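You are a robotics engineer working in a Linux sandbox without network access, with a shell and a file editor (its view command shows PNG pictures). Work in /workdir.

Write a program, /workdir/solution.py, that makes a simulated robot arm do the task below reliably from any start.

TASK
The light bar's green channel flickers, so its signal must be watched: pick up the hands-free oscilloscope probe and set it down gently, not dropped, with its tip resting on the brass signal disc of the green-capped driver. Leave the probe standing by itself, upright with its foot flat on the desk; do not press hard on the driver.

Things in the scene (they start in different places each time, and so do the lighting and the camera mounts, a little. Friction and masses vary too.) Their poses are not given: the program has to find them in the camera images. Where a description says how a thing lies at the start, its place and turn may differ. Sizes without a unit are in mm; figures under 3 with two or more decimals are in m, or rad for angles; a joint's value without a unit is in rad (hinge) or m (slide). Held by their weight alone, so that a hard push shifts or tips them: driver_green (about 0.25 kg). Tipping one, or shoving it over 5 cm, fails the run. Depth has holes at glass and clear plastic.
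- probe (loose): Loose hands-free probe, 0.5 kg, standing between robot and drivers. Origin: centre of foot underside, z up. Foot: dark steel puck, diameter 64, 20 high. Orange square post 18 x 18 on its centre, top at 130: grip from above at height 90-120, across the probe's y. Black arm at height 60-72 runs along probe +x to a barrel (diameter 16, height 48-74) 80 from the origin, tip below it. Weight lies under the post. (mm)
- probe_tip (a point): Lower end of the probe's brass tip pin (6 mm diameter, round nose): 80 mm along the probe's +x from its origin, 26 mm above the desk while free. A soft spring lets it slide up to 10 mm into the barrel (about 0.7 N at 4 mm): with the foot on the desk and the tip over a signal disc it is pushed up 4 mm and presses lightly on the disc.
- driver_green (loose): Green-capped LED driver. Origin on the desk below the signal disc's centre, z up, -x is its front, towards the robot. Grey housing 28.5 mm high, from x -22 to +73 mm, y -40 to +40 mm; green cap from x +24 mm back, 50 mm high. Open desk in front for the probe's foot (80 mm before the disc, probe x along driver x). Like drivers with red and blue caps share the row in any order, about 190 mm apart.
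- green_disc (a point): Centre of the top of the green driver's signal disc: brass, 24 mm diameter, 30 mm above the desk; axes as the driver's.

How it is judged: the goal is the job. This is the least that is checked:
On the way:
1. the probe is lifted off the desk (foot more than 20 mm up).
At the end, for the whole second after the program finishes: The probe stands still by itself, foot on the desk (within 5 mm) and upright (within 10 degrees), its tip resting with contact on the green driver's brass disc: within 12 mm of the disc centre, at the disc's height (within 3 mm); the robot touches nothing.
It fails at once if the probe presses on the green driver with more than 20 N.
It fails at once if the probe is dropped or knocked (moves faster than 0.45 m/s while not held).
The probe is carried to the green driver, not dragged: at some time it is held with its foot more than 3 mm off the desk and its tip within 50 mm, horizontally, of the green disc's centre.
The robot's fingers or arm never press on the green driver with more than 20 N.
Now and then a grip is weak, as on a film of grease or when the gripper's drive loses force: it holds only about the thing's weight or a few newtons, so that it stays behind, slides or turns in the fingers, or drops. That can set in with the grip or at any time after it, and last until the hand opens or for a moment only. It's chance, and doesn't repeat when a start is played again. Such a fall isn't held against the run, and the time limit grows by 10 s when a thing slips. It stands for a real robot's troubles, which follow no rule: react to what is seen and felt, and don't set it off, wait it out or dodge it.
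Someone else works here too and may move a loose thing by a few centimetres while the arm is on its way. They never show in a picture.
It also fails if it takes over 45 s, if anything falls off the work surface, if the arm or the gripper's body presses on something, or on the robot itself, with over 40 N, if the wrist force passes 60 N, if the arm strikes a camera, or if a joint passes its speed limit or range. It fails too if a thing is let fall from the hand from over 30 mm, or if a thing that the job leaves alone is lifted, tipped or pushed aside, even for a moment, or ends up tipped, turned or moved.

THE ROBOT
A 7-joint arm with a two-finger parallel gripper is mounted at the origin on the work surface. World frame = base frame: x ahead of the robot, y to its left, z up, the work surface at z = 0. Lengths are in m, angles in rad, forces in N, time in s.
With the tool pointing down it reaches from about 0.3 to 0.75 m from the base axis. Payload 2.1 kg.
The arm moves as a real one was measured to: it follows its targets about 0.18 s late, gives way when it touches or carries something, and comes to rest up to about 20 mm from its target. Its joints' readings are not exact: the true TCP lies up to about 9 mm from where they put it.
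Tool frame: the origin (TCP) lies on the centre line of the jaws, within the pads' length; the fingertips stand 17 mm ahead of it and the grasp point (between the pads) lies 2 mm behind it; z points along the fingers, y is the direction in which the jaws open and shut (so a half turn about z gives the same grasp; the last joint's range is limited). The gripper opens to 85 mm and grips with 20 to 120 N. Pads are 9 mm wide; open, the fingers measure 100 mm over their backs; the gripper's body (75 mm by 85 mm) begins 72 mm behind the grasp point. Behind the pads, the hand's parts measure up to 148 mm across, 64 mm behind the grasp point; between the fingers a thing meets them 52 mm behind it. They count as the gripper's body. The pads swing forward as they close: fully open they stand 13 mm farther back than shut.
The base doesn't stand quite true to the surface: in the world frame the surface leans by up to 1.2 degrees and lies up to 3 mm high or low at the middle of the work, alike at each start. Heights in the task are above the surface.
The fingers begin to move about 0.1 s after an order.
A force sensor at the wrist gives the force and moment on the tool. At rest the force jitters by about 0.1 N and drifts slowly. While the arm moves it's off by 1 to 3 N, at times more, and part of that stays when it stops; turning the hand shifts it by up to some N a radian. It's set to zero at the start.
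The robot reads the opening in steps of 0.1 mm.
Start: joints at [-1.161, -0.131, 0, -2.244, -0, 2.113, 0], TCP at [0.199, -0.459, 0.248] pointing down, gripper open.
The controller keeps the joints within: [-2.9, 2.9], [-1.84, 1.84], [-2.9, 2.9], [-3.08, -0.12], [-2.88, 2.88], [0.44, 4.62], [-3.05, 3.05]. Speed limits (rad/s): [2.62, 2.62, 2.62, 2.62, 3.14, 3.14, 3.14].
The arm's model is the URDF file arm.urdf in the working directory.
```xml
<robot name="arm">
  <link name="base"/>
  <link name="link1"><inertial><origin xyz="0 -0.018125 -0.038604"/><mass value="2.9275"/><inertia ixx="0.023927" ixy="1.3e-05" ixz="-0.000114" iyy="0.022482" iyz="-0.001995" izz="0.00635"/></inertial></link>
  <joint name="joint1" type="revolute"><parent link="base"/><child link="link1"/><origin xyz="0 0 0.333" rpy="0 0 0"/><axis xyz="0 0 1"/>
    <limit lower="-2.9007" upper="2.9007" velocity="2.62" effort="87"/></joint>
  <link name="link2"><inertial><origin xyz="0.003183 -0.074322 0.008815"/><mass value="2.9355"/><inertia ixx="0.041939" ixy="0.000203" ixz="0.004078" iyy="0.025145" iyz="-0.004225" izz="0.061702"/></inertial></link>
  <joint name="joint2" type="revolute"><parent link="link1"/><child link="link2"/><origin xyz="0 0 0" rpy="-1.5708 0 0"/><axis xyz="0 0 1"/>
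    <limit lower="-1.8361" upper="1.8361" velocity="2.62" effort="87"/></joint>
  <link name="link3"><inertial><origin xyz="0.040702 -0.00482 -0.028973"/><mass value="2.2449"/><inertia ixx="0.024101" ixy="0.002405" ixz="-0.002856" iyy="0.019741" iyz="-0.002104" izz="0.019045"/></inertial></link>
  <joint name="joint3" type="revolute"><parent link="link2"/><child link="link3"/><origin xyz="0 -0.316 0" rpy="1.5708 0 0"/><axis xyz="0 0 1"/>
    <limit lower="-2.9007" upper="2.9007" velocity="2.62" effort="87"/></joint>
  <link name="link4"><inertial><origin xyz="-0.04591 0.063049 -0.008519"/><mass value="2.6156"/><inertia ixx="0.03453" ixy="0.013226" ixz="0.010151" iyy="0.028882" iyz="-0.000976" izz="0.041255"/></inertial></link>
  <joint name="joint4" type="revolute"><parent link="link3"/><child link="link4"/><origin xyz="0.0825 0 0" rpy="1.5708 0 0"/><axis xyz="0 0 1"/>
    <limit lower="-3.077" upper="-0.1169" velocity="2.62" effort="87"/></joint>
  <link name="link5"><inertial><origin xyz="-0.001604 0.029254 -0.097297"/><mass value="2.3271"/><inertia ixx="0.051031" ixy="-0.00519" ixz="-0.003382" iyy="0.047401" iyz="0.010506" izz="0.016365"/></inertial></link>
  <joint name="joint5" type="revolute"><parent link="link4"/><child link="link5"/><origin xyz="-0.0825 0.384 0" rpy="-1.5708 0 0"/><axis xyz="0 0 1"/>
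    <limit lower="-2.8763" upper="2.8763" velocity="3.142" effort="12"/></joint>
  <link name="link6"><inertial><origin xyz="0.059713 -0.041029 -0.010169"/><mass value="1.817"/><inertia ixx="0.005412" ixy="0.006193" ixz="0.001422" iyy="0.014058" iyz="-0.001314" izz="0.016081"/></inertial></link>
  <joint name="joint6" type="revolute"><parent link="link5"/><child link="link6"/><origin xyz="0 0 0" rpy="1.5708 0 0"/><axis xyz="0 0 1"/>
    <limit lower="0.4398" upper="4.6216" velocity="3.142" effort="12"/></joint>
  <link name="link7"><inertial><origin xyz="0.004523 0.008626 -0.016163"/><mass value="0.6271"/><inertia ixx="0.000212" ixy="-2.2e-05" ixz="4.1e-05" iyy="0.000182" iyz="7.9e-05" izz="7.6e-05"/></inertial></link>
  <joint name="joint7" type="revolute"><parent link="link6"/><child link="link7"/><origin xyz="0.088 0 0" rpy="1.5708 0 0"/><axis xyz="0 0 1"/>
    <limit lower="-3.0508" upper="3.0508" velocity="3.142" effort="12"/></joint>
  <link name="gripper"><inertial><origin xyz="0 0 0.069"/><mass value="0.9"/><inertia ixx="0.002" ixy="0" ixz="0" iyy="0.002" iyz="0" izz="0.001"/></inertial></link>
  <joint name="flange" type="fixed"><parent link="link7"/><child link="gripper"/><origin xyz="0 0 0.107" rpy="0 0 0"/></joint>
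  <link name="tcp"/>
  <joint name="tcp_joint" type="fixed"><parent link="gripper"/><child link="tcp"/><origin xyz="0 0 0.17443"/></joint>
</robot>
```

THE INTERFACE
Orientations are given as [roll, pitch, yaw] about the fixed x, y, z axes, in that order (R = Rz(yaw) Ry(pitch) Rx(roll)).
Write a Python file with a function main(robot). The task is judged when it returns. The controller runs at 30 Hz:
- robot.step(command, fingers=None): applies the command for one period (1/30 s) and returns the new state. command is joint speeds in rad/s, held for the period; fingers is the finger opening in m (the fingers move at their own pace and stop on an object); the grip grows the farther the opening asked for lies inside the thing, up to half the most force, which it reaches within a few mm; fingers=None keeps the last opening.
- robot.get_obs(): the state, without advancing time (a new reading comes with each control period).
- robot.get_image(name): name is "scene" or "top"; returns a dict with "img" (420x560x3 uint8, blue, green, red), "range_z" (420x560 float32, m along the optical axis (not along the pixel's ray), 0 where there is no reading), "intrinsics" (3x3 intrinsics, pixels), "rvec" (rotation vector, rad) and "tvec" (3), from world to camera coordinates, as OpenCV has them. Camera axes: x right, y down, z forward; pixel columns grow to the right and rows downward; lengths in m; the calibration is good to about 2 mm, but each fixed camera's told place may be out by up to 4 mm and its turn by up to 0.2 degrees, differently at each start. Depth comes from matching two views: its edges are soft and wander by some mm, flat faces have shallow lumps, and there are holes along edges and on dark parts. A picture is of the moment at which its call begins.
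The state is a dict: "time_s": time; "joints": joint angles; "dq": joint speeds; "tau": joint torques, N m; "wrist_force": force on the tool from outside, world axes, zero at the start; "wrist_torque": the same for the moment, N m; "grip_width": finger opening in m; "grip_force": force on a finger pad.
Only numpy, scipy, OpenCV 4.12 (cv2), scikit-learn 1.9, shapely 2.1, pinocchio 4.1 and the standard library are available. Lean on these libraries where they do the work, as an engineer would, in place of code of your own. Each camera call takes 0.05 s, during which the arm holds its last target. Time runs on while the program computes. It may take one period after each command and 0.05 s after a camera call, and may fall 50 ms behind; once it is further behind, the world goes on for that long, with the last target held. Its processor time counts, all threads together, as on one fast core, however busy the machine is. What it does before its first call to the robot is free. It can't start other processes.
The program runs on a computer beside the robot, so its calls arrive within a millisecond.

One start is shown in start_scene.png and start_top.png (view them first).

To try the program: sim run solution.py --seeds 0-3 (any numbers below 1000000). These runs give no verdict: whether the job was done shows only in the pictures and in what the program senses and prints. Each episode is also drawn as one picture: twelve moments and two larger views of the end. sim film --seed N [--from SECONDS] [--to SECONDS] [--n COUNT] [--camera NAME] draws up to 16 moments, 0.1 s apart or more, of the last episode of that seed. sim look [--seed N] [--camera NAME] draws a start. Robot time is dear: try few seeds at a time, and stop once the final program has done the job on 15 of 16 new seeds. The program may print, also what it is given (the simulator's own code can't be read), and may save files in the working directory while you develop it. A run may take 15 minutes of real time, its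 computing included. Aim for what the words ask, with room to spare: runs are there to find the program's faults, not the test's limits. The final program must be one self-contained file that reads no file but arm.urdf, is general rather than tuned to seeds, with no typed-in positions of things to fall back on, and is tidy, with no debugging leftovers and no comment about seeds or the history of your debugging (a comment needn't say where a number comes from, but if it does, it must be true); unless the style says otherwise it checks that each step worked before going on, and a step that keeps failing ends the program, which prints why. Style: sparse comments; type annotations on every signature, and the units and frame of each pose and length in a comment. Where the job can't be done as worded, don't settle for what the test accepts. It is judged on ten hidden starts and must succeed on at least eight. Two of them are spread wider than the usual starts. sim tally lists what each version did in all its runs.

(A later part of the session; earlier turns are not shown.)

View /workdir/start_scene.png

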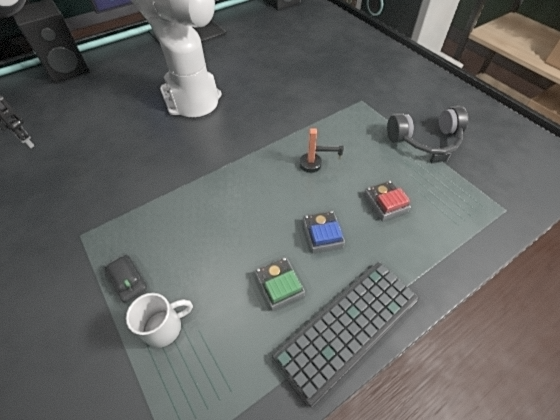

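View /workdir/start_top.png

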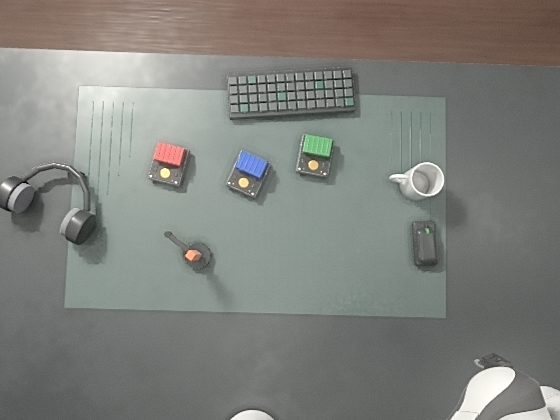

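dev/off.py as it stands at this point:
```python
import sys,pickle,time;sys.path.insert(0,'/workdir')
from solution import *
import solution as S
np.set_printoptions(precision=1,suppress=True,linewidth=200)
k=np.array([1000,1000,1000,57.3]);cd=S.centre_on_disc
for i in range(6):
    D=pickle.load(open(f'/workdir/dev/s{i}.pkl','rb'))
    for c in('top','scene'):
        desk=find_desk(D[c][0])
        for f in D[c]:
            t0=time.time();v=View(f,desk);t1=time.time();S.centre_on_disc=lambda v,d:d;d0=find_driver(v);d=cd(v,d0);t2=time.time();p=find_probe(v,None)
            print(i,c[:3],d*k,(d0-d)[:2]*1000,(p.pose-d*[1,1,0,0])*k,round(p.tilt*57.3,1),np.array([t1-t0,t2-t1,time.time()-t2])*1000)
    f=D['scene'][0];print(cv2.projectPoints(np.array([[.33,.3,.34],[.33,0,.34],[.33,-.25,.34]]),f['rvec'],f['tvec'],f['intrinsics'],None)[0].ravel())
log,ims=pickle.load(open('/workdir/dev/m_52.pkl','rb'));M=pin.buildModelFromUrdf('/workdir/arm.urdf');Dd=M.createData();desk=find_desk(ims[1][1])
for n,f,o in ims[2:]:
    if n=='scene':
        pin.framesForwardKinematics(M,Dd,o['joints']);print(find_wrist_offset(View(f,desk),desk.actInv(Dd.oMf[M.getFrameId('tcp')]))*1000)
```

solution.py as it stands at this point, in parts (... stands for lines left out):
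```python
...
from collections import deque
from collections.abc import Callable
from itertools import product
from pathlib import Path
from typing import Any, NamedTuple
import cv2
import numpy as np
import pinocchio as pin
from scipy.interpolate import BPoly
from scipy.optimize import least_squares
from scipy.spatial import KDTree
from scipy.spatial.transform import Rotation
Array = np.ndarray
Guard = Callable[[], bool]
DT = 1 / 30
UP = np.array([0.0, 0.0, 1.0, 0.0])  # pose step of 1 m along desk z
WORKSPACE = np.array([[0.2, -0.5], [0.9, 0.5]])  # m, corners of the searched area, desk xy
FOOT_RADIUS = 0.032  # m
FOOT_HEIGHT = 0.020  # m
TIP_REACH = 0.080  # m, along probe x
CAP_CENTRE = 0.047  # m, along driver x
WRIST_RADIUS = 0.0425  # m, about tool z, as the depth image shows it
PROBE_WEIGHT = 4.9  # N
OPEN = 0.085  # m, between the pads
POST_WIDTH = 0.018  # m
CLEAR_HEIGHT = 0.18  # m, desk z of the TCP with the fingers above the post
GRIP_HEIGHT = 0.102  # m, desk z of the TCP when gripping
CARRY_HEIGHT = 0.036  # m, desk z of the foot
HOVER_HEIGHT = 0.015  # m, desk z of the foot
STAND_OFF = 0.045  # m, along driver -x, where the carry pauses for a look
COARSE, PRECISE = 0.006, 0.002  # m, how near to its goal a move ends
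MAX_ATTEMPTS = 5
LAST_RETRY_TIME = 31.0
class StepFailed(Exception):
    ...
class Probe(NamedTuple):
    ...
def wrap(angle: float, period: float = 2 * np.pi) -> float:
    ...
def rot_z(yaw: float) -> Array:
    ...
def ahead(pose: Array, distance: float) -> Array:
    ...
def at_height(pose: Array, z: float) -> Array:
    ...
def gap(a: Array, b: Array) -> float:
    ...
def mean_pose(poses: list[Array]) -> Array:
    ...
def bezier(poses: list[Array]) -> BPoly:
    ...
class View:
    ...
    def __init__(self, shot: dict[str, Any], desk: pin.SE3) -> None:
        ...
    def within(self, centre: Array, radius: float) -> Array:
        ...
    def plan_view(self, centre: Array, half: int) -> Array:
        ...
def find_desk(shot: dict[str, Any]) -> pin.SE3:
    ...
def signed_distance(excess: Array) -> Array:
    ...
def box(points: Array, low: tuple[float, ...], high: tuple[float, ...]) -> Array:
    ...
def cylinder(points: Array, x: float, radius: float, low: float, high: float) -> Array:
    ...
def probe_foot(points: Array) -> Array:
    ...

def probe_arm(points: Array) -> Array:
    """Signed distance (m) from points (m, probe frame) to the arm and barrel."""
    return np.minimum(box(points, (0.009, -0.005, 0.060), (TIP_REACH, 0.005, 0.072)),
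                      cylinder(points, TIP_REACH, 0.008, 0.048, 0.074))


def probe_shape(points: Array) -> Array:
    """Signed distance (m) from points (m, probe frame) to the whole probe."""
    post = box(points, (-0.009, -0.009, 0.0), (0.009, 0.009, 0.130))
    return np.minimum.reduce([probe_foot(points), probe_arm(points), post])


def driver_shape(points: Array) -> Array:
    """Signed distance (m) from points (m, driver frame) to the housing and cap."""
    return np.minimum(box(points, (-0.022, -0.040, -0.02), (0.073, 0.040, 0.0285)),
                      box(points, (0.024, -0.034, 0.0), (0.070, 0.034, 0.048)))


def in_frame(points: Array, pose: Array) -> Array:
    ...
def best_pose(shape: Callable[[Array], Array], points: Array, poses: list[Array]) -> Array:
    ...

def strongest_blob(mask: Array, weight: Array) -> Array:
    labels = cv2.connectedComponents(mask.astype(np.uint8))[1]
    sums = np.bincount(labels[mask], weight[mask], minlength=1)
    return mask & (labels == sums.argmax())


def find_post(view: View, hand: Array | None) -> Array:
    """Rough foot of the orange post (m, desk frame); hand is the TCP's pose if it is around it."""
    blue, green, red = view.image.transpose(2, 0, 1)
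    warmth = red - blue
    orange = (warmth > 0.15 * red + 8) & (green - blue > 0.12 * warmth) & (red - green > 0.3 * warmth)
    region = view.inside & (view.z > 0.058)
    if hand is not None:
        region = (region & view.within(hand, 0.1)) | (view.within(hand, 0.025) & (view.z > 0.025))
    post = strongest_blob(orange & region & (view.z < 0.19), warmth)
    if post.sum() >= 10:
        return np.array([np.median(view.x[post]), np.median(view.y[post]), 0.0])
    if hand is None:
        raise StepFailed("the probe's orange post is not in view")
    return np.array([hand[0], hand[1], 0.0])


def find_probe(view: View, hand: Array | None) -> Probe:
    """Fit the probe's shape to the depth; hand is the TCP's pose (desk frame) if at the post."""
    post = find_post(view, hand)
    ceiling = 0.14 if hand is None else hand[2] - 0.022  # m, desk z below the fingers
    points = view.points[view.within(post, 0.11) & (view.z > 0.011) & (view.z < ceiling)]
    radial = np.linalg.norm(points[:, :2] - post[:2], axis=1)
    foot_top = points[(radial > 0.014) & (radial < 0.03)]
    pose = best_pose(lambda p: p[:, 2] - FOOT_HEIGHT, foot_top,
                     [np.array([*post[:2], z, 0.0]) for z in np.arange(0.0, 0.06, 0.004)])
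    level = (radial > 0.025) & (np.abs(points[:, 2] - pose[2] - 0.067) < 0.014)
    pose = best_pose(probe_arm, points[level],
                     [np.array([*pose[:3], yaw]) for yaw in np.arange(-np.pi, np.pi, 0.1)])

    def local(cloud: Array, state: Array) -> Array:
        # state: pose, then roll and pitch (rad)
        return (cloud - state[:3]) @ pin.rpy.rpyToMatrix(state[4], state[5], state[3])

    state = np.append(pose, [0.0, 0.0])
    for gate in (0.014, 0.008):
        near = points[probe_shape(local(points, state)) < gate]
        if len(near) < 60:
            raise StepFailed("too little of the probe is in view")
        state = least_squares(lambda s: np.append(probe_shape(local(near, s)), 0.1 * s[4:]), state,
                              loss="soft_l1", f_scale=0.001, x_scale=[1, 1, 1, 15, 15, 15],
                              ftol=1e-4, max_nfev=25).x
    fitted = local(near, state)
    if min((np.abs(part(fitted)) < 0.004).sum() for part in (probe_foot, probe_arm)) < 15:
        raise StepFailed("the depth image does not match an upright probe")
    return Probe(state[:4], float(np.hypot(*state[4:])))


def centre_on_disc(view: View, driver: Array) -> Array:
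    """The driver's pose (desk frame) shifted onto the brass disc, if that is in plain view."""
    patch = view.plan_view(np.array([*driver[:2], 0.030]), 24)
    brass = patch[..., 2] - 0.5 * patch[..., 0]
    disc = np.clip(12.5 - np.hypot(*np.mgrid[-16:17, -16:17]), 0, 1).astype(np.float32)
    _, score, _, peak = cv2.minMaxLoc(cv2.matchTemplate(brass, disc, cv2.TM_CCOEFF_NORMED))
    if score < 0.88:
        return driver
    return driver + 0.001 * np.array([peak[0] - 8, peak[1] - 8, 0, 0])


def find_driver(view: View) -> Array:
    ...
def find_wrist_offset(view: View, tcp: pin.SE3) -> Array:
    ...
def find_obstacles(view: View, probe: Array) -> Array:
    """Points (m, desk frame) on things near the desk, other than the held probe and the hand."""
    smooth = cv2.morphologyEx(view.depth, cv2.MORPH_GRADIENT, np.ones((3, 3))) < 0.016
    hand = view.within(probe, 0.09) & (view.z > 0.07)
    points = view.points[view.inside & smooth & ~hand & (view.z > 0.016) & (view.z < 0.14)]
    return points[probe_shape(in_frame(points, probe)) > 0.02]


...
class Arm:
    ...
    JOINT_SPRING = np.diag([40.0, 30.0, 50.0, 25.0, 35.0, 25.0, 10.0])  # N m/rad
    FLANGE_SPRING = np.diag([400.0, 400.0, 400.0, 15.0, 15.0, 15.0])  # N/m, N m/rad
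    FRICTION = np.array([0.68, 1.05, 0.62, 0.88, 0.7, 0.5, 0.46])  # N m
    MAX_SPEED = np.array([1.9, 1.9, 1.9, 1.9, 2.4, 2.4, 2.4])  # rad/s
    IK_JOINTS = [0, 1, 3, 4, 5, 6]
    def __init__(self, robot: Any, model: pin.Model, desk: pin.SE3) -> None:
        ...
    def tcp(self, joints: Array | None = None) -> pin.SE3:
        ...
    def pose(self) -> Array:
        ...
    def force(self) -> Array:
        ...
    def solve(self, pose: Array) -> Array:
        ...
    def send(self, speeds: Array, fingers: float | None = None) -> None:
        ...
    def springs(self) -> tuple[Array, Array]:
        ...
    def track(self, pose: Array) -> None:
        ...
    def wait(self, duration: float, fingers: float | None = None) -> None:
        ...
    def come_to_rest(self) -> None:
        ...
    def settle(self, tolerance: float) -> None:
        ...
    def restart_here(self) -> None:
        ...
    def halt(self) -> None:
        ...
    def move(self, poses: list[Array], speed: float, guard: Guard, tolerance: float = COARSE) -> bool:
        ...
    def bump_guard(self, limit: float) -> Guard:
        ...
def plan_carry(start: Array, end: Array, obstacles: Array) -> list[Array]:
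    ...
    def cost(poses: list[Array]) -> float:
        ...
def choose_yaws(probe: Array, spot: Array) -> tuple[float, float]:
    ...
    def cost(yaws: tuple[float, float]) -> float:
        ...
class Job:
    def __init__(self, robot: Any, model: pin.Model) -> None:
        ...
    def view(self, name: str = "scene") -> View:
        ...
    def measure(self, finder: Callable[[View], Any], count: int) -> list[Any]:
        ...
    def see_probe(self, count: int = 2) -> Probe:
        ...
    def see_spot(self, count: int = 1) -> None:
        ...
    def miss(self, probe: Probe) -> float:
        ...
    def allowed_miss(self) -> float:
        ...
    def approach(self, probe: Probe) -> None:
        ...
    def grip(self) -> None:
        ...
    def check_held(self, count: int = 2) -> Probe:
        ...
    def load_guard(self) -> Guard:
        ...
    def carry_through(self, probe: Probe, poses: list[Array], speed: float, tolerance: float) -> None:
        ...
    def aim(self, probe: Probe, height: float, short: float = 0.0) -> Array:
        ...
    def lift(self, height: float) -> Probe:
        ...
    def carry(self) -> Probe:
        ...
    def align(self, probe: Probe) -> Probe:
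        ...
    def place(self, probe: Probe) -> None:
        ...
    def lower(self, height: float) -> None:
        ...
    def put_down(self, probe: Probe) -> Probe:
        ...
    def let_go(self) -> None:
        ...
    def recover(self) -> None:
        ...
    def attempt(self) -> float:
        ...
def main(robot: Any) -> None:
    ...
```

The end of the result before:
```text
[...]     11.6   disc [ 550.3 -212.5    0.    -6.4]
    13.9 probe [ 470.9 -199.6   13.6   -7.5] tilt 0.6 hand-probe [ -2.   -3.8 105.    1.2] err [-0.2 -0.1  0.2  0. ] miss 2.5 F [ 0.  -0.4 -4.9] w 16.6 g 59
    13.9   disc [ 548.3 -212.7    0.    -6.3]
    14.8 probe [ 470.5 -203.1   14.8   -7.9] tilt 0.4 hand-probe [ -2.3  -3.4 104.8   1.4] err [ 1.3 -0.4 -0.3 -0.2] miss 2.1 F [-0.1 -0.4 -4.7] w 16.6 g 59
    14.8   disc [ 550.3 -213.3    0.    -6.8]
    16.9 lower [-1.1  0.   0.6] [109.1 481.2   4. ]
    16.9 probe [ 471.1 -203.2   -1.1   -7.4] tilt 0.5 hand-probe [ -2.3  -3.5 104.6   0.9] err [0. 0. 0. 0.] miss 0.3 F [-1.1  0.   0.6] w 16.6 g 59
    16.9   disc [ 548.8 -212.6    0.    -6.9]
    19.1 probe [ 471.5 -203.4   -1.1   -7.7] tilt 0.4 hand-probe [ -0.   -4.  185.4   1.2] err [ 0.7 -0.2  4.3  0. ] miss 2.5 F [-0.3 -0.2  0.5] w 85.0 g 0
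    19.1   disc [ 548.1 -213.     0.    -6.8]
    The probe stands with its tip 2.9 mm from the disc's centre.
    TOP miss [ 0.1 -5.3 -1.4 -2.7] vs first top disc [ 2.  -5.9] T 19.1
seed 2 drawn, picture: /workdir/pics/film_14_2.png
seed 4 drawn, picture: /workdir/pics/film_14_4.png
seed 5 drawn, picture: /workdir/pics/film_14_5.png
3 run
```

```bash
cd /workdir/dev; cat > ov2.py <<'E'
import sys,pickle,glob;sys.path.insert(0,'/workdir')
from solution import *
import solution as S
np.set_printoptions(precision=1,suppress=True,linewidth=200);k=np.array([1000,1000,1000,57.3])
M=pin.buildModelFromUrdf('/workdir/arm.urdf');Dd=M.createData();T=[];cd=S.centre_on_disc
for fn in sorted(glob.glob('run_*.pkl')):
    log,ims=pickle.load(open(fn,'rb'));desks={n:find_desk(f) for n,f,o in ims[:2]};print(fn);row=[]
    first={n:find_driver(View(f,desks[n])) for n,f,o in ims[:2]}
    for i,(n,f,o) in enumerate(ims[-26:]):
        v=View(f,desks[n]);pin.framesForwardKinematics(M,Dd,o['joints']);X=desks['scene'].actInv(Dd.oMf[M.getFrameId('tcp')])
        hand=np.r_[X.translation,0] if X.translation[2]<.165 else None
        try:p=find_probe(v,hand);S.centre_on_disc=lambda v,d:d;d0=find_driver(v);S.centre_on_disc=cd;d=cd(v,d0)
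        except StepFailed as e:S.centre_on_disc=cd;print(n,e);continue
        print(n[:3],'%.1f'%o['time_s'],p.pose*k,'%.1f'%(p.tilt*57.3),'tip',(ahead(p.pose,.08)-first[n])[:2]*1000,'drv',(d0-first[n])[:2]*1000,(d-d0)[:2]*1000)
        if i in(21,25):
            pr=lambda p:(lambda q:q[:2]/q[2])(v.intrinsics@v.to_camera.act(p))
            u=pr(np.r_[ahead(p.pose,.05)[:2],.05]).round().astype(int)-[32,32];im=cv2.resize(f['img'][u[1]:u[1]+64,u[0]:u[0]+64],None,fx=9,fy=9,interpolation=cv2.INTER_CUBIC)
            for c,r,z,col in((first[n],.012,.03,(255,0,0)),(ahead(p.pose,.08),.008,.074,(0,255,0)),(ahead(p.pose,.08),.002,.03,(0,0,255)),(p.pose,.032,.02,(0,255,0)),(p.pose,.009,.13,(0,255,0))):
                cv2.polylines(im,[np.array([(pr(np.array([c[0]+r*np.cos(a),c[1]+r*np.sin(a),z]))-u+.5)*9 for a in np.arange(0,6.3,.2)]).astype(np.int32)],True,col,1)
            row.append(im)
    T.append(np.vstack(row))
cv2.imwrite('z.png',np.hstack(T[:3]))
E
python3 ov2.py
```

View /workdir/dev/z.png

```text
run_468_-203.pkl
sce 11.6 [ 425.5 -196.4   40.7   -8.2] 0.7 tip [-44.7   5.3] drv [-1.5  0.2] [2. 0.]
sce 11.6 [ 424.7 -196.6   40.7   -8.3] 1.4 tip [-45.5   5. ] drv [-0.3  0.5] [1. 0.]
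sce 11.6 [ 425.1 -195.8   40.5   -8.8] 1.0 tip [-45.2   5.1] drv [-1.1 -0.4] [2. 1.]
sce 13.9 [ 470.5 -199.8   14.    -6.8] 0.7 tip [0.6 4. ] drv [-1.1  0.5] [0. 0.]
sce 13.9 [ 470.5 -199.5   13.8   -7.7] 0.3 tip [0.4 3. ] drv [-1.2 -0. ] [0. 0.]
sce 13.9 [ 471.6 -199.4   13.1   -8.1] 0.7 tip [1.4 2.4] drv [-0.9  0.5] [0. 0.]
sce 13.9 [ 470.9 -199.1   14.    -7.2] 1.7 tip [0.9 4. ] drv [-0.9  0.3] [0. 0.]
sce 13.9 [ 471.6 -199.5   14.1   -7.1] 1.6 tip [1.6 3.8] drv [-1.3  0.6] [0. 0.]
sce 14.8 [ 469.6 -203.    14.4   -8.2] 0.2 tip [-0.6 -1.2] drv [-1.4 -1.2] [2. 1.]
sce 14.8 [ 470.8 -203.    15.3   -7.5] 0.6 tip [ 0.7 -0.2] drv [-1.2 -0.1] [2. 0.]
sce 14.8 [ 471.1 -203.4   14.8   -8.2] 0.3 tip [ 0.9 -1.6] drv [-1.2 -0.9] [2. 1.]
sce 14.8 [ 470.4 -203.8   14.8   -7.5] 0.2 tip [ 0.3 -1.1] drv [-1.2 -0. ] [2. 0.]
sce 14.8 [ 470.4 -202.9   15.2   -7.1] 1.0 tip [0.4 0.4] drv [-0.9  0.8] [ 2. -1.]
sce 16.9 [ 471.1 -203.3   -1.4   -8.1] 0.2 tip [ 1.  -1.4] drv [-0.7  0.1] [0. 0.]
sce 16.9 [ 471.1 -203.2   -0.9   -6.8] 0.7 tip [1.2 0.5] drv [-0.5  0.8] [0. 0.]
sce 16.9 [ 471.1 -203.6   -1.4   -7.3] 0.4 tip [ 1.1 -0.6] drv [-0.6  0.6] [0. 0.]
sce 16.9 [ 470.9 -203.1   -1.2   -7.5] 0.9 tip [ 0.8 -0.4] drv [-0.5  0.6] [0. 0.]
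sce 19.1 [ 471.8 -203.6   -1.3   -8. ] 0.1 tip [ 1.6 -1.5] drv [-1.1  0.6] [0. 0.]
sce 19.1 [ 471.5 -203.1   -0.8   -7.6] 0.7 tip [ 1.4 -0.5] drv [-0.7  0.6] [0. 0.]
sce 19.1 [ 471.2 -203.5   -1.2   -7.6] 0.4 tip [ 1.1 -0.8] drv [-0.9 -0.1] [0. 0.]
sce 19.1 [ 471.7 -203.8   -1.5   -9.1] 1.1 tip [ 1.3 -3.2] drv [-1.2 -0.2] [0. 0.]
sce 19.1 [ 471.6 -203.7   -1.4   -7.8] 0.1 tip [ 1.5 -1.4] drv [-1.4  0.5] [0. 0.]
top 21.8 [ 470.2 -201.4   -1.8  -11.4] 1.6 tip [ 0.7 -4.8] drv [1.4 1. ] [0. 0.]
top 21.8 [ 472.1 -202.1   -1.3  -11.9] 1.8 tip [ 2.4 -6.2] drv [ 2.2 -1.6] [0. 0.]
top 21.8 [ 472.  -201.8   -1.4  -12. ] 0.6 tip [ 2.3 -6.1] drv [ 1.7 -0.6] [0. 0.]
top 21.8 [ 472.1 -203.3   -1.3  -11.3] 1.8 tip [ 2.6 -6.6] drv [ 2.1 -1. ] [0. 0.]
run_511_8.pkl
sce 13.2 [512.4   5.9  14.4 -10.6] 2.2 tip [1.4 0.7] drv [-0.2  2.5] [ 1. -3.]
sce 15.3 [513.4   7.   -0.9 -12.7] 1.5 tip [ 1.9 -1.1] drv [-0.3  1.2] [0. 0.]
sce 15.3 [521.8   6.7  -0.1 -13. ] 4.2 tip [10.1 -1.7] drv [-0.   2.2] [0. 0.]
sce 15.3 [522.9   7.   -0.4 -13.3] 3.1 tip [11.2 -1.9] drv [-0.7  1.3] [0. 0.]
sce 15.3 [514.3   6.7  -1.1 -12.1] 1.2 tip [ 2.9 -0.5] drv [0.2 2.7] [0. 0.]
sce 16.6 [514.2   5.9  36.1 -12.5] 1.4 tip [ 2.7 -1.9] drv [0.4 2.5] [ 0. -3.]
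sce 16.6 [513.5   5.1  36.4 -12.7] 2.2 tip [ 1.9 -3. ] drv [-0.4  2. ] [ 0. -2.]
sce 16.6 [513.4   6.2  36.3 -12.2] 1.0 tip [ 2.  -1.1] drv [0.1 1.9] [ 0. -2.]
sce 18.2 [512.3   8.4  17.1 -12. ] 1.2 tip [0.9 1.3] drv [-0.5  1.2] [ 1. -2.]
sce 18.2 [513.4   9.5  16.7 -11.9] 1.0 tip [2.  2.5] drv [-0.6  1.3] [ 1. -2.]
sce 18.2 [512.4   9.   17.1 -11.1] 1.1 tip [1.3 3.1] drv [0.1 2.1] [ 0. -3.]
sce 18.2 [513.6   9.   17.1 -11.6] 0.9 tip [2.3 2.5] drv [-0.4  1.6] [ 1. -2.]
sce 18.2 [512.6   9.   17.2 -13.3] 1.4 tip [0.9 0.1] drv [-0.3  1.7] [ 1. -2.]
sce 20.5 [515.3  10.1  -0.6 -11.5] 2.3 tip [4.1 3.7] drv [-0.7  1.3] [0. 0.]
sce 20.5 [515.2   8.4  -0.9 -11.4] 1.9 tip [4.  2.1] drv [-0.6  1.6] [0. 0.]
sce 20.5 [516.1   8.9  -1.2 -12. ] 1.2 tip [4.7 1.9] drv [0.3 2.1] [0. 0.]
sce 20.5 [514.3   9.2  -0.8 -11.7] 1.7 tip [3.1 2.6] drv [-0.1  1.2] [0. 0.]
sce 23.2 [515.    8.6  -2.1 -12.9] 0.4 tip [3.3 0.2] drv [-0.2  3.3] [0. 0.]
sce 23.2 [515.4   8.8  -1.5 -13.4] 0.6 tip [ 3.6 -0.2] drv [-0.2  2.2] [0. 0.]
sce 23.2 [514.9   8.4  -1.6 -13. ] 0.6 tip [ 3.2 -0.1] drv [-0.4  1.1] [0. 0.]
sce 23.2 [514.2   8.7  -1.6 -12.9] 0.8 tip [2.6 0.4] drv [-0.2  1.1] [0. 0.]
sce 23.2 [515.    8.6  -1.7 -11.8] 0.6 tip [3.6 1.8] drv [0.2 1.9] [0. 0.]
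top 26.4 [514.8   6.7  -1.6 -12.9] 1.8 tip [ 2.7 -1. ] drv [0.8 0.8] [0. 0.]
top 26.4 [513.6   6.3  -2.  -14.4] 2.4 tip [ 1.  -3.5] drv [0.6 1.4] [0. 0.]
top 26.4 [514.9   8.2  -2.  -14. ] 1.0 tip [ 2.4 -1.1] drv [0.6 0.1] [0. 0.]
top 26.4 [514.6   7.   -1.3 -12.8] 1.4 tip [ 2.6 -0.5] drv [ 0.2 -0.6] [0. 0.]
run_624_13.pkl
sce 14.2 [626.3  11.9  16.1 -11.8] 2.2 tip [0.3 0.2] drv [-0.8  1.7] [ 1. -2.]
sce 16.5 [638.2  11.5   0.5 -13.5] 4.5 tip [11.6 -2.5] drv [-1.3  1.7] [0. 0.]
sce 16.5 [628.3  12.3  -0.  -11.9] 2.7 tip [2.2 0.5] drv [-0.6  0.8] [0. 0.]
sce 16.5 [637.4  11.5   0.3 -13.6] 5.1 tip [10.8 -2.6] drv [-0.9  1.7] [0. 0.]
sce 16.5 [629.2  12.2  -0.2 -12.2] 2.7 tip [ 3. -0.] drv [-1.1  1.5] [0. 0.]
sce 17.7 [630.7  12.2  37.3 -11.2] 2.1 tip [4.8 1.4] drv [-0.5  1.8] [ 0. -2.]
sce 17.7 [630.5  11.4  37.  -11.2] 2.0 tip [4.6 0.6] drv [-1.2  1.4] [ 1. -2.]
sce 17.7 [630.2  11.9  37.1 -11.8] 1.8 tip [4.1 0.2] drv [-0.4  2.5] [ 0. -3.]
sce 19.7 [624.1  12.1  16.1 -12.8] 2.6 tip [-2.2 -0.9] drv [-1.3  1.7] [ 2. -2.]
sce 19.7 [624.4  11.5  15.5 -12.5] 1.7 tip [-1.8 -1.1] drv [-0.9  1.7] [ 1. -2.]
sce 19.7 [624.2  11.1  15.5 -13. ] 1.8 tip [-2.2 -2.1] drv [-0.8  1.2] [ 1. -2.]
sce 19.7 [623.9  12.6  16.3 -12.1] 3.6 tip [-2.2  0.5] drv [-1.2  2. ] [ 2. -2.]
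sce 19.7 [624.2  11.5  15.6 -12.6] 1.8 tip [-2.  -1.2] drv [-0.9  1.9] [ 1. -2.]
sce 21.9 [624.4  10.5  -0.4 -12.3] 1.6 tip [-1.8 -2. ] drv [-1.2  0.9] [0. 0.]
sce 21.9 [626.   12.   -0.8 -12.9] 2.2 tip [-0.4 -1.1] drv [-0.5  2. ] [0. 0.]
sce 21.9 [623.9  12.    0.3 -12.1] 3.2 tip [-2.3 -0.1] drv [-0.8  1.8] [0. 0.]
sce 21.9 [626.3  11.6  -0.4 -13. ] 2.2 tip [-0.1 -1.6] drv [-0.3  2.6] [0. 0.]
sce 24.2 [625.3  11.1  -0.7 -13.9] 0.3 tip [-1.4 -3.4] drv [-0.9  1.4] [0. 0.]
sce 24.2 [625.3  11.   -1.2 -13.3] 0.5 tip [-1.2 -2.7] drv [-0.7  1.4] [0. 0.]
sce 24.2 [624.9  10.6  -1.5 -13.6] 0.4 tip [-1.7 -3.5] drv [-1.   1.4] [0. 0.]
sce 24.2 [625.2  11.3  -1.2 -14.5] 0.2 tip [-1.7 -4. ] drv [-0.8  1.6] [0. 0.]
sce 24.2 [624.6  10.1  -0.6 -12.7] 0.2 tip [-1.7 -2.8] drv [-1.9  1.4] [0. 0.]
top 27.6 [631.    4.9  -1.4 -14. ] 2.4 tip [-1.3 -7.5] drv [ 1.7 -2.1] [0. 0.]
top 27.6 [629.6   7.   -1.5 -13.6] 1.7 tip [-2.6 -4.9] drv [ 1.8 -0.5] [0. 0.]
top 27.6 [630.4   7.4  -1.1 -14.6] 2.0 tip [-2.1 -5.8] drv [1.8 0.5] [0. 0.]
top 27.6 [631.5   7.   -1.5 -14.1] 0.9 tip [-0.9 -5.6] drv [ 2.2 -1.4] [0. 0.]
```

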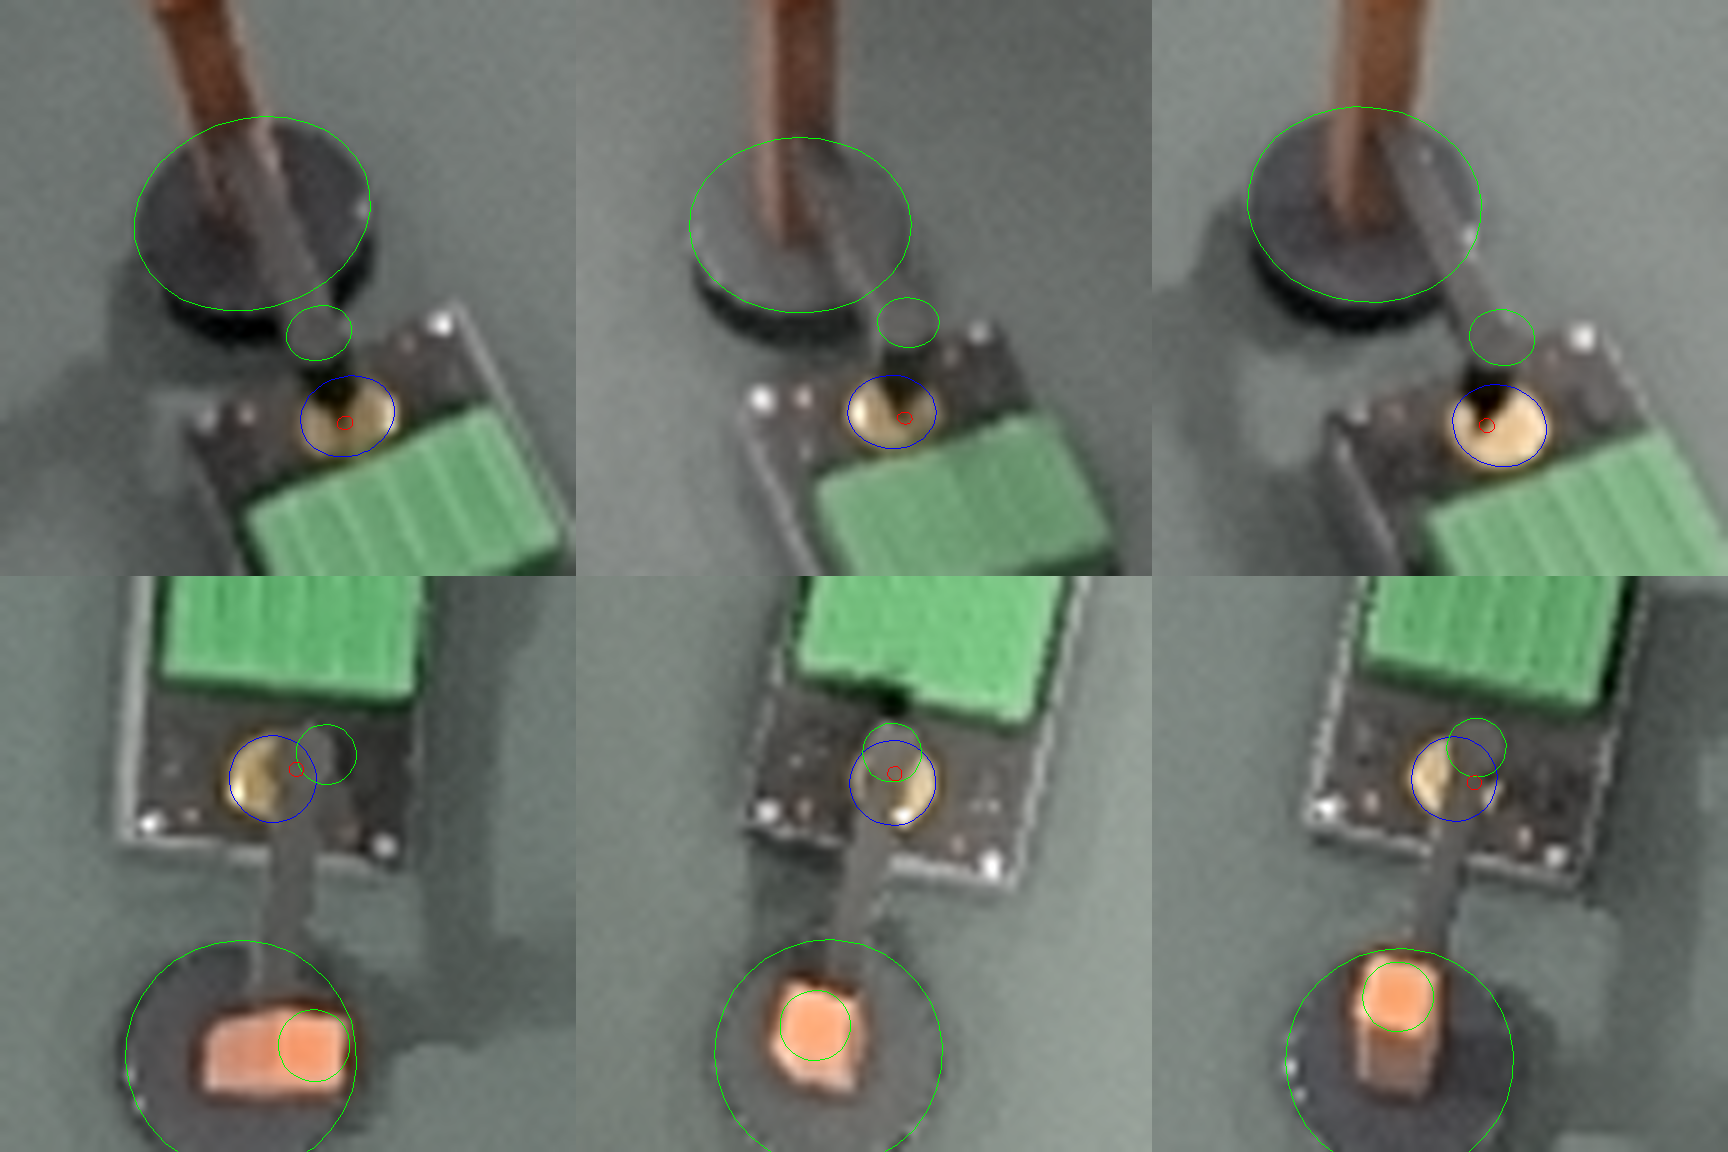

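```bash
cd /workdir; python3 - <<'E'
s=open('solution.py').read()
def rep(a,b,new):
    global s
    i=s.index(a);j=s.index(b,i);s=s[:i]+new+s[j:]
rep("def probe_shape","def driver_shape",'''def probe_post(points: Array) -> Array:
    """Signed distance (m) from points (m, probe frame) to the post."""
    return box(points, (-0.009, -0.009, 0.0), (0.009, 0.009, 0.130))


def probe_dark_parts(points: Array) -> Array:
    """Signed distance (m) from points (m, probe frame) to the foot, arm and barrel."""
    return np.minimum(probe_foot(points), probe_arm(points))


''')
rep("def find_post","    region = view.inside",'''def orange_mask(view: View) -> Array:
    blue, green, red = view.image.transpose(2, 0, 1)
    warmth = red - blue
    return (warmth > 0.15 * red + 8) & (green - blue > 0.12 * warmth) & (red - green > 0.3 * warmth)


def find_post(view: View, orange: Array, hand: Array | None) -> Array:
    """Rough foot of the orange post (m, desk frame); hand is the TCP's pose if it is around it."""
''')
s=s.replace("(view.z < 0.19), warmth)","(view.z < 0.19), view.image[..., 2] - view.image[..., 0])")
s=s.replace("    post = find_post(view, hand)\n","    orange = orange_mask(view)\n    post = find_post(view, orange, hand)\n")
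s=s.replace("    points = view.points[view.within(post, 0.11) & (view.z > 0.011) & (view.z < ceiling)]\n","""    around = view.within(post, 0.11) & (view.z > 0.011)
    points = view.points[around & ~orange & (view.z < ceiling)]
    post_points = view.points[around & orange]
""")
rep("    state = np.append(pose","    fitted = ","""    def misfit(state: Array, dark: Array, on_post: Array) -> Array:
        return np.concatenate([probe_dark_parts(local(dark, state)),
                               probe_post(local(on_post, state)), 0.1 * state[4:]])

    state = np.append(pose, [0.0, 0.0])
    for gate in (0.014, 0.007):  # m
        near = points[probe_dark_parts(local(points, state)) < gate]
        on_post = post_points[probe_post(local(post_points, state)) < gate]
        if len(near) < 50:
            raise StepFailed("too little of the probe is in view")
        state = least_squares(misfit, state, args=(near, on_post), loss="soft_l1", f_scale=0.001,
                              x_scale=[1, 1, 1, 15, 15, 15], ftol=1e-4, max_nfev=25).x
""")
s=s.replace("""    return points[probe_shape(in_frame(points, probe)) > 0.02]""","""    local = in_frame(points, probe)
    return points[np.minimum(probe_dark_parts(local), probe_post(local)) > 0.02]""")
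open('solution.py','w').write(s)
E
cd dev; python3 ov2.py | cut -c1-75; python3 off.py | grep sce | cut -c1-95
```

```text
run_468_-203.pkl
sce 11.6 [ 425.3 -196.8   40.5   -8.1] 0.4 tip [-44.9   5.1] drv [-1.5  0.2
sce 11.6 [ 424.6 -196.8   40.5   -7.9] 0.7 tip [-45.5   5.3] drv [-0.3  0.5
sce 11.6 [ 424.9 -196.2   40.3   -8.2] 0.2 tip [-45.3   5.5] drv [-1.1 -0.4
sce 13.9 [ 470.5 -199.9   14.1   -6.8] 0.3 tip [0.6 3.7] drv [-1.1  0.5] [0
sce 13.9 [ 470.7 -199.5   14.    -6.9] 0.9 tip [0.7 4. ] drv [-1.2 -0. ] [0
sce 13.9 [ 471.6 -199.4   13.2   -8.1] 0.5 tip [1.5 2.5] drv [-0.9  0.5] [0
sce 13.9 [ 470.8 -199.2   14.    -7.8] 0.8 tip [0.7 3.1] drv [-0.9  0.3] [0
sce 13.9 [ 471.6 -199.5   14.1   -7.6] 1.0 tip [1.5 3.1] drv [-1.3  0.6] [0
sce 14.8 [ 469.6 -203.1   14.5   -7.9] 0.0 tip [-0.5 -0.9] drv [-1.4 -1.2] 
sce 14.8 [ 470.7 -203.1   15.2   -7.4] 0.2 tip [ 0.6 -0.3] drv [-1.2 -0.1] 
sce 14.8 [ 471.1 -203.5   14.9   -8.1] 0.2 tip [ 0.9 -1.7] drv [-1.2 -0.9] 
sce 14.8 [ 470.  -203.8   14.9   -7.7] 0.4 tip [-0.1 -1.3] drv [-1.2 -0. ] 
sce 14.8 [ 469.9 -202.7   15.3   -7.9] 0.7 tip [-0.2 -0.5] drv [-0.9  0.8] 
sce 16.9 [ 471.1 -203.3   -1.3   -7.6] 0.4 tip [ 1.  -0.8] drv [-0.7  0.1] 
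sce 16.9 [ 471.4 -203.6   -0.8   -6.5] 0.5 tip [1.5 0.5] drv [-0.5  0.8] [0
sce 16.9 [ 471.3 -203.6   -1.3   -7.2] 0.3 tip [ 1.3 -0.5] drv [-0.6  0.6] 
sce 16.9 [ 470.8 -203.5   -1.    -7.4] 0.6 tip [ 0.7 -0.6] drv [-0.5  0.6] 
sce 19.1 [ 471.7 -203.6   -1.2   -7.9] 0.0 tip [ 1.5 -1.4] drv [-1.1  0.6] 
sce 19.1 [ 471.6 -203.7   -0.8   -7.2] 0.7 tip [ 1.6 -0.5] drv [-0.7  0.6] 
sce 19.1 [ 471.2 -203.6   -1.1   -7.5] 0.4 tip [ 1.1 -0.9] drv [-0.9 -0.1] 
sce 19.1 [ 471.6 -203.6   -1.4   -9.2] 1.1 tip [ 1.2 -3.3] drv [-1.2 -0.2] 
sce 19.1 [ 471.7 -204.    -1.3   -7.3] 0.1 tip [ 1.6 -1. ] drv [-1.4  0.5] 
top 21.8 [ 470.7 -201.6   -1.5  -11.7] 1.2 tip [ 1.1 -5.5] drv [1.4 1. ] [0
top 21.8 [ 472.1 -201.6   -1.3  -11.9] 1.4 tip [ 2.5 -5.7] drv [ 2.2 -1.6] 
top 21.8 [ 472.2 -201.6   -1.3  -12.7] 0.5 tip [ 2.3 -6.9] drv [ 1.7 -0.6] 
top 21.8 [ 472.1 -203.    -1.3  -11.6] 1.5 tip [ 2.5 -6.7] drv [ 2.1 -1. ] 
run_511_8.pkl
sce 13.2 [512.2   5.8  14.3 -10.8] 1.3 tip [1.2 0.3] drv [-0.2  2.5] [ 1. -
sce 15.3 [513.5   6.9  -0.7 -12.3] 1.0 tip [ 2.  -0.5] drv [-0.3  1.2] [0. 
sce 15.3 [513.4   5.8  -0.6 -12.2] 0.9 tip [ 2.  -1.5] drv [-0.   2.2] [0. 
sce 15.3 [526.2   5.7  -0.  -12.4] 4.0 tip [14.8 -1.9] drv [-0.7  1.3] [0. 
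sce 15.3 [513.4   6.5  -0.9 -11.8] 0.9 tip [ 2.1 -0.4] drv [0.2 2.7] [0. 0.
sce 16.6 [514.3   5.9  36.2 -12.5] 0.4 tip [ 2.8 -1.9] drv [0.4 2.5] [ 0. -
sce 16.6 [513.8   5.3  36.5 -12. ] 1.4 tip [ 2.4 -1.7] drv [-0.4  2. ] [ 0.
sce 16.6 [513.4   6.3  36.5 -12.5] 0.9 tip [ 1.9 -1.5] drv [0.1 1.9] [ 0. -
sce 18.2 [512.2   8.3  17.2 -11.9] 1.1 tip [0.9 1.4] drv [-0.5  1.2] [ 1. -
sce 18.2 [513.    9.5  17.2 -11.4] 1.5 tip [1.9 3.2] drv [-0.6  1.3] [ 1. -
sce 18.2 [512.7   9.2  17.5 -11.4] 1.1 tip [1.5 2.9] drv [0.1 2.1] [ 0. -3.
sce 18.2 [513.2   8.9  17.2 -11.2] 0.7 tip [2.  2.9] drv [-0.4  1.6] [ 1. -
sce 18.2 [512.4   9.   17.4 -12.9] 1.1 tip [0.8 0.7] drv [-0.3  1.7] [ 1. -
sce 20.5 [515.3   9.9  -0.6 -12. ] 1.5 tip [4.  2.8] drv [-0.7  1.3] [0. 0.
sce 20.5 [514.1   8.2  -1.  -11.9] 1.1 tip [2.8 1.2] drv [-0.6  1.6] [0. 0.
sce 20.5 [515.2   8.8  -1.1 -12.2] 0.5 tip [3.8 1.4] drv [0.3 2.1] [0. 0.]
sce 20.5 [514.2   8.9  -0.8 -12. ] 1.2 tip [2.9 1.8] drv [-0.1  1.2] [0. 0.
sce 23.2 [515.3   8.9  -1.9 -13. ] 0.3 tip [3.6 0.3] drv [-0.2  3.3] [0. 0.
sce 23.2 [515.3   9.   -1.3 -13.6] 0.6 tip [ 3.5 -0.3] drv [-0.2  2.2] [0. 
sce 23.2 [515.1   8.8  -1.3 -13.1] 0.4 tip [3.4 0.1] drv [-0.4  1.1] [0. 0.
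sce 23.2 [514.3   9.   -1.3 -13. ] 0.6 tip [2.6 0.5] drv [-0.2  1.1] [0. 0.
sce 23.2 [515.2   8.9  -1.6 -12. ] 0.7 tip [3.8 1.8] drv [0.2 1.9] [0. 0.]
top 26.4 [514.7   8.   -1.7 -14. ] 2.2 tip [ 2.3 -1.2] drv [0.8 0.8] [0. 0.
top 26.4 [514.3   7.1  -1.9 -14.7] 2.8 tip [ 1.6 -3. ] drv [0.6 1.4] [0. 0.
top 26.4 [516.1   8.1  -1.9 -14.1] 1.0 tip [ 3.5 -1.4] drv [0.6 0.1] [0. 0.
top 26.4 [515.2   7.2  -1.3 -13.1] 1.3 tip [ 3.  -0.8] drv [ 0.2 -0.6] [0. 
run_624_13.pkl
sce 14.2 [626.4  11.6  16.  -11.7] 1.5 tip [0.4 0. ] drv [-0.8  1.7] [ 1. -
sce 16.5 [639.9  10.6   0.7 -13.2] 4.6 tip [13.4 -2.9] drv [-1.3  1.7] [0. 
sce 16.5 [628.4  12.1  -0.3 -12. ] 1.9 tip [2.3 0.3] drv [-0.6  0.8] [0. 0.
sce 16.5 [638.9  10.3   0.3 -13. ] 4.7 tip [12.5 -3. ] drv [-0.9  1.7] [0. 
sce 16.5 [637.4  11.8   0.8 -12.8] 5.6 tip [11.1 -1.3] drv [-1.1  1.5] [0. 
sce 17.7 [630.5  11.9  37.3 -11.5] 1.5 tip [4.6 0.7] drv [-0.5  1.8] [ 0. -
sce 17.7 [630.5  11.1  37.  -12.1] 0.8 tip [ 4.3 -1. ] drv [-1.2  1.4] [ 1.
sce 17.7 [630.1  11.7  37.1 -12.2] 1.2 tip [ 3.9 -0.5] drv [-0.4  2.5] [ 0.
sce 19.7 [624.2  11.8  16.1 -13. ] 2.2 tip [-2.1 -1.5] drv [-1.3  1.7] [ 2.
sce 19.7 [624.5  11.4  15.6 -12.4] 1.6 tip [-1.7 -1.1] drv [-0.9  1.7] [ 1.
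sce 19.7 [624.4  10.9  15.5 -13.4] 1.4 tip [-2.1 -2.9] drv [-0.8  1.2] [ 1.
sce 19.7 [624.   12.1  16.  -12.6] 2.4 tip [-2.3 -0.7] drv [-1.2  2. ] [ 2.
sce 19.7 [624.3  11.1  15.6 -12.6] 1.6 tip [-2.  -1.6] drv [-0.9  1.9] [ 1.
sce 21.9 [624.6  10.3  -0.3 -12.4] 1.3 tip [-1.6 -2.3] drv [-1.2  0.9] [0. 
sce 21.9 [625.2  11.8  -0.7 -12.9] 1.8 tip [-1.2 -1.4] drv [-0.5  2. ] [0. 
sce 21.9 [624.   11.2   0.1 -12.9] 1.8 tip [-2.4 -1.9] drv [-0.8  1.8] [0. 
sce 21.9 [626.2  11.1  -0.5 -13. ] 1.3 tip [-0.2 -2.1] drv [-0.3  2.6] [0. 
sce 24.2 [625.3  11.1  -0.7 -13.8] 0.3 tip [-1.4 -3.3] drv [-0.9  1.4] [0. 
sce 24.2 [625.4  11.1  -1.1 -13.2] 0.5 tip [-1.1 -2.4] drv [-0.7  1.4] [0. 
sce 24.2 [625.3  10.6  -1.4 -13.6] 0.5 tip [-1.3 -3.5] drv [-1.   1.4] [0. 
sce 24.2 [625.4  11.4  -1.1 -14.4] 0.3 tip [-1.5 -3.8] drv [-0.8  1.6] [0. 
sce 24.2 [625.   10.4  -0.4 -12.5] 0.3 tip [-1.3 -2.2] drv [-1.9  1.4] [0. 
top 27.6 [632.4   5.2  -1.1 -13.8] 2.1 tip [ 0.1 -7. ] drv [ 1.7 -2.1] [0. 
top 27.6 [631.9   7.2  -0.9 -12. ] 0.6 tip [ 0.2 -2.5] drv [ 1.8 -0.5] [0. 
top 27.6 [631.4   7.7  -1.  -14.9] 1.7 tip [-1.2 -6. ] drv [1.8 0.5] [0. 0.
top 27.6 [633.8   7.5  -0.9 -13.6] 0.3 tip [ 1.6 -4.4] drv [ 2.2 -1.4] [0. 
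0 sce [539.9 -92.7   0.  -11.9] [-1.  0.] [-101.5  146.9   -0.6   39.4] 0.9 [ 9.5 22.1 30.3]
0 sce [540.2 -92.9   0.  -12.7] [-1.  1.] [-101.5  146.8   -0.4   38.8] 0.7 [ 9.7 20.2 37.7]
0 sce [540.3 -92.6   0.  -11.5] [-2.  0.] [-102.   146.7   -0.2   39.5] 1.2 [ 9.  19.9 33.2]
1 sce [689.3 101.7   0.   14.6] [0. 1.] [-150.7 -156.9   -1.   -56.6] 0.4 [ 7.9 23.3 35.5]
1 sce [689.5 101.7   0.   13.9] [0. 1.] [-151.4 -157.    -0.9  -57.2] 0.3 [12.6 22.1 36.3]
1 sce [689.3 102.1   0.   14. ] [1. 1.] [-150.7 -157.3   -1.5  -56. ] 0.6 [ 9.3 24.5 33.9]
2 sce [703.6  -5.    0.  -12.3] [0. 2.] [-266.1   72.5   -2.    83.6] 1.3 [ 8.2 22.6 33. ]
2 sce [704.   -5.2   0.  -12.1] [-1.  2.] [-266.4   73.    -1.9   83.1] 0.9 [ 9.8 24.5 35.4]
2 sce [703.8  -5.4   0.  -11.7] [-1.  2.] [-266.3   74.    -1.5   83.2] 0.9 [12.8 24.4 34.3]
3 sce [699.8 162.7   0.    3.7] [-2.  0.] [-212.9    7.9   -1.5  -24.6] 2.0 [12.1 21.3 30. ]
3 sce [699.6 162.5   0.    3.7] [-2.  1.] [-211.8   10.6   -0.5  -26. ] 0.3 [ 9.2 19.8 32.6]
3 sce [699.8 163.1   0.    2.9] [-1.  0.] [-211.8    8.4   -1.4  -26.6] 1.4 [ 8.9 27.5 39.3]
4 sce [589.4  -9.7   0.  -12.7] [0. 2.] [-199.1  250.7   -2.7   86.1] 1.0 [ 9.7 21.3 30.8]
4 sce [589.6  -9.5   0.  -11.3] [0. 1.] [-199.7  250.5   -2.2   86.2] 1.5 [ 9.6 20.5 33.7]
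4 sce [590.2  -9.7   0.  -11.9] [-1.  2.] [-200.7  250.8   -2.5   86.3] 0.5 [ 8.3 22.3 37.7]
5 sce [ 549.5 -213.4    0.    -6.2] [-1.  0.] [-42.3 355.2  -1.6  -2.4] 0.8 [19.4 21.3 36.4]
5 sce [ 549.3 -213.3    0.    -7. ] [-1.  1.] [-42.4 356.3  -1.4  -3.8] 0.8 [10.2 21.4 34.3]
5 sce [ 549.8 -213.4    0.    -6.8] [-1.  0.] [-42.1 355.4  -1.8  -3.2] 0.6 [15.2 23.5 38.2]
```

```bash
cd /workdir; python3 - <<'E'
s=open('solution.py').read()
def rep(a,b,new):
    global s
    i=s.index(a);j=s.index(b,i);s=s[:i]+new+s[j:]
rep("def find_post","def centre_on_disc",'''def find_post(view: View, orange: Array) -> list[Array]:
    """Rough xy (m, desk frame) of the orange post, as a list that is empty if it is hidden."""
    post = strongest_blob(orange & view.inside & (view.z > 0.058) & (view.z < 0.19),
                          view.image[..., 2] - view.image[..., 0])
    return [np.median(view.points[post, :2], axis=0)] if post.sum() >= 10 else []


def fit_probe(dark: Array, orange: Array, guess: Array) -> tuple[int, Probe] | None:
    """Fit the probe's shape to points (m, desk frame) about a guessed xy; count those it explains."""
    radial = np.linalg.norm(dark[:, :2] - guess, axis=1)
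    pose = best_pose(lambda p: p[:, 2] - FOOT_HEIGHT, dark[(radial > 0.014) & (radial < 0.03)],
                     [np.array([*guess, z, 0.0]) for z in np.arange(0.0, 0.06, 0.004)])
    level = (radial > 0.025) & (radial < 0.11) & (np.abs(dark[:, 2] - pose[2] - 0.067) < 0.014)
    pose = best_pose(probe_arm, dark[level],
                     [np.array([*pose[:3], yaw]) for yaw in np.arange(-np.pi, np.pi, 0.1)])

    def local(points: Array, state: Array) -> Array:
        # state: pose, then roll and pitch (rad)
        return (points - state[:3]) @ pin.rpy.rpyToMatrix(state[4], state[5], state[3])

    def misfit(state: Array, on_dark: Array, on_post: Array) -> Array:
        return np.concatenate([probe_dark_parts(local(on_dark, state)),
                               probe_post(local(on_post, state)), 0.1 * state[4:]])

    state = np.append(pose, [0.0, 0.0])
    for gate in (0.014, 0.007):  # m
        on_dark = dark[probe_dark_parts(local(dark, state)) < gate]
        on_post = orange[probe_post(local(orange, state)) < gate]
        if len(on_dark) < 50:
            return None
        fit = least_squares(misfit, state, args=(on_dark, on_post), loss="soft_l1", f_scale=0.001,
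                            x_scale=[1, 1, 1, 15, 15, 15], ftol=1e-4, max_nfev=25)
        state = fit.x
    fitted = local(on_dark, state)
    if min((np.abs(part(fitted)) < 0.004).sum() for part in (probe_foot, probe_arm)) < 15:
        return None
    return int((np.abs(fit.fun) < 0.002).sum()), Probe(state[:4], float(np.hypot(*state[4:])))


def find_probe(view: View, hand: Array | None) -> Probe:
    """The probe; hand is the TCP's pose (desk frame) if the fingers are down at the post."""
    orange = orange_mask(view)
    guesses, ceiling = find_post(view, orange), 0.14  # m, desk z
    if hand is not None:
        guesses, ceiling = [*guesses, hand[:2]], hand[2] - 0.022
    fits = []
    for guess in guesses:
        around = view.within(guess, 0.12) & (view.z > 0.011)
        fits.append(fit_probe(view.points[around & ~orange & (view.z < ceiling)],
                              view.points[around & orange], guess))
    if not any(fits):
        raise StepFailed("no upright probe is in view")
    return max(filter(None, fits), key=lambda fit: fit[0])[1]


''')
open('solution.py','w').write(s)
E
cd dev; python3 ov2.py | cut -c1-75 | grep -E "15.3 |16.5 |20.5 |21.9 |16.9 |run"; python3 off.py | grep sce | cut -c1-95 | head -4
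```

```text
run_468_-203.pkl
sce 14.8 [ 469.9 -202.7   15.3   -7.8] 0.7 tip [-0.2 -0.4] drv [-0.9  0.8] 
sce 16.9 [ 471.  -203.3   -1.3   -7.7] 0.4 tip [ 0.9 -0.8] drv [-0.7  0.1] 
sce 16.9 [ 471.4 -203.6   -0.8   -6.5] 0.5 tip [1.5 0.5] drv [-0.5  0.8] [0
sce 16.9 [ 471.3 -203.6   -1.3   -7.2] 0.3 tip [ 1.3 -0.5] drv [-0.6  0.6] 
sce 16.9 [ 470.8 -203.5   -1.    -7.3] 0.6 tip [ 0.7 -0.5] drv [-0.5  0.6] 
run_511_8.pkl
sce 15.3 [513.5   6.9  -0.7 -12.3] 1.0 tip [ 2.  -0.5] drv [-0.3  1.2] [0. 
sce 15.3 [513.4   5.8  -0.6 -12.2] 0.9 tip [ 2.  -1.5] drv [-0.   2.2] [0. 
sce 15.3 [514.3   6.3  -0.7 -12. ] 1.0 tip [ 3.  -0.7] drv [-0.7  1.3] [0. 
sce 15.3 [513.4   6.5  -0.9 -11.8] 0.9 tip [ 2.1 -0.4] drv [0.2 2.7] [0. 0.
sce 20.5 [515.3   9.9  -0.6 -12. ] 1.5 tip [4.  2.8] drv [-0.7  1.3] [0. 0.
sce 20.5 [514.1   8.2  -1.  -11.9] 1.1 tip [2.7 1.2] drv [-0.6  1.6] [0. 0.
sce 20.5 [515.2   8.8  -1.1 -12.2] 0.5 tip [3.8 1.4] drv [0.3 2.1] [0. 0.]
sce 20.5 [514.2   8.9  -0.8 -12. ] 1.2 tip [2.9 1.8] drv [-0.1  1.2] [0. 0.
sce 23.2 [515.3   8.9  -1.9 -13. ] 0.3 tip [3.6 0.3] drv [-0.2  3.3] [0. 0.
sce 23.2 [515.3   9.   -1.3 -13.6] 0.6 tip [ 3.5 -0.3] drv [-0.2  2.2] [0. 
run_624_13.pkl
sce 16.5 [639.8  10.7   0.7 -13.1] 4.7 tip [13.4 -2.7] drv [-1.3  1.7] [0. 
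sce 16.5 [628.2  12.1  -0.2 -12. ] 1.8 tip [2.1 0.2] drv [-0.6  0.8] [0. 0.
sce 16.5 [641.5   8.8  -0.  -12.8] 3.3 tip [15.2 -4.3] drv [-0.9  1.7] [0. 
sce 16.5 [628.1  11.7  -0.4 -12.7] 1.6 tip [ 1.8 -1.1] drv [-1.1  1.5] [0. 
sce 21.9 [624.6  10.3  -0.3 -12.5] 1.3 tip [-1.7 -2.4] drv [-1.2  0.9] [0. 
sce 21.9 [625.2  11.8  -0.7 -13. ] 1.8 tip [-1.2 -1.5] drv [-0.5  2. ] [0. 
sce 21.9 [623.9  11.2   0.1 -12.9] 1.8 tip [-2.4 -1.9] drv [-0.8  1.8] [0. 
sce 21.9 [625.5  11.1  -0.5 -12.9] 1.5 tip [-0.8 -2.1] drv [-0.3  2.6] [0. 
0 sce [539.9 -92.7   0.  -11.9] [-1.  0.] [-101.5  146.9   -0.6   39.4] 0.9 [ 9.  17.7 25.7]
0 sce [540.2 -92.9   0.  -12.7] [-1.  1.] [-101.5  146.8   -0.4   38.8] 0.7 [ 8.  17.2 29. ]
0 sce [540.3 -92.6   0.  -11.5] [-2.  0.] [-102.   146.7   -0.2   39.5] 1.2 [ 8.5 16.  28.1]
1 sce [689.3 101.7   0.   14.6] [0. 1.] [-150.7 -156.9   -1.   -56.6] 0.4 [ 7.6 18.6 29.1]
```

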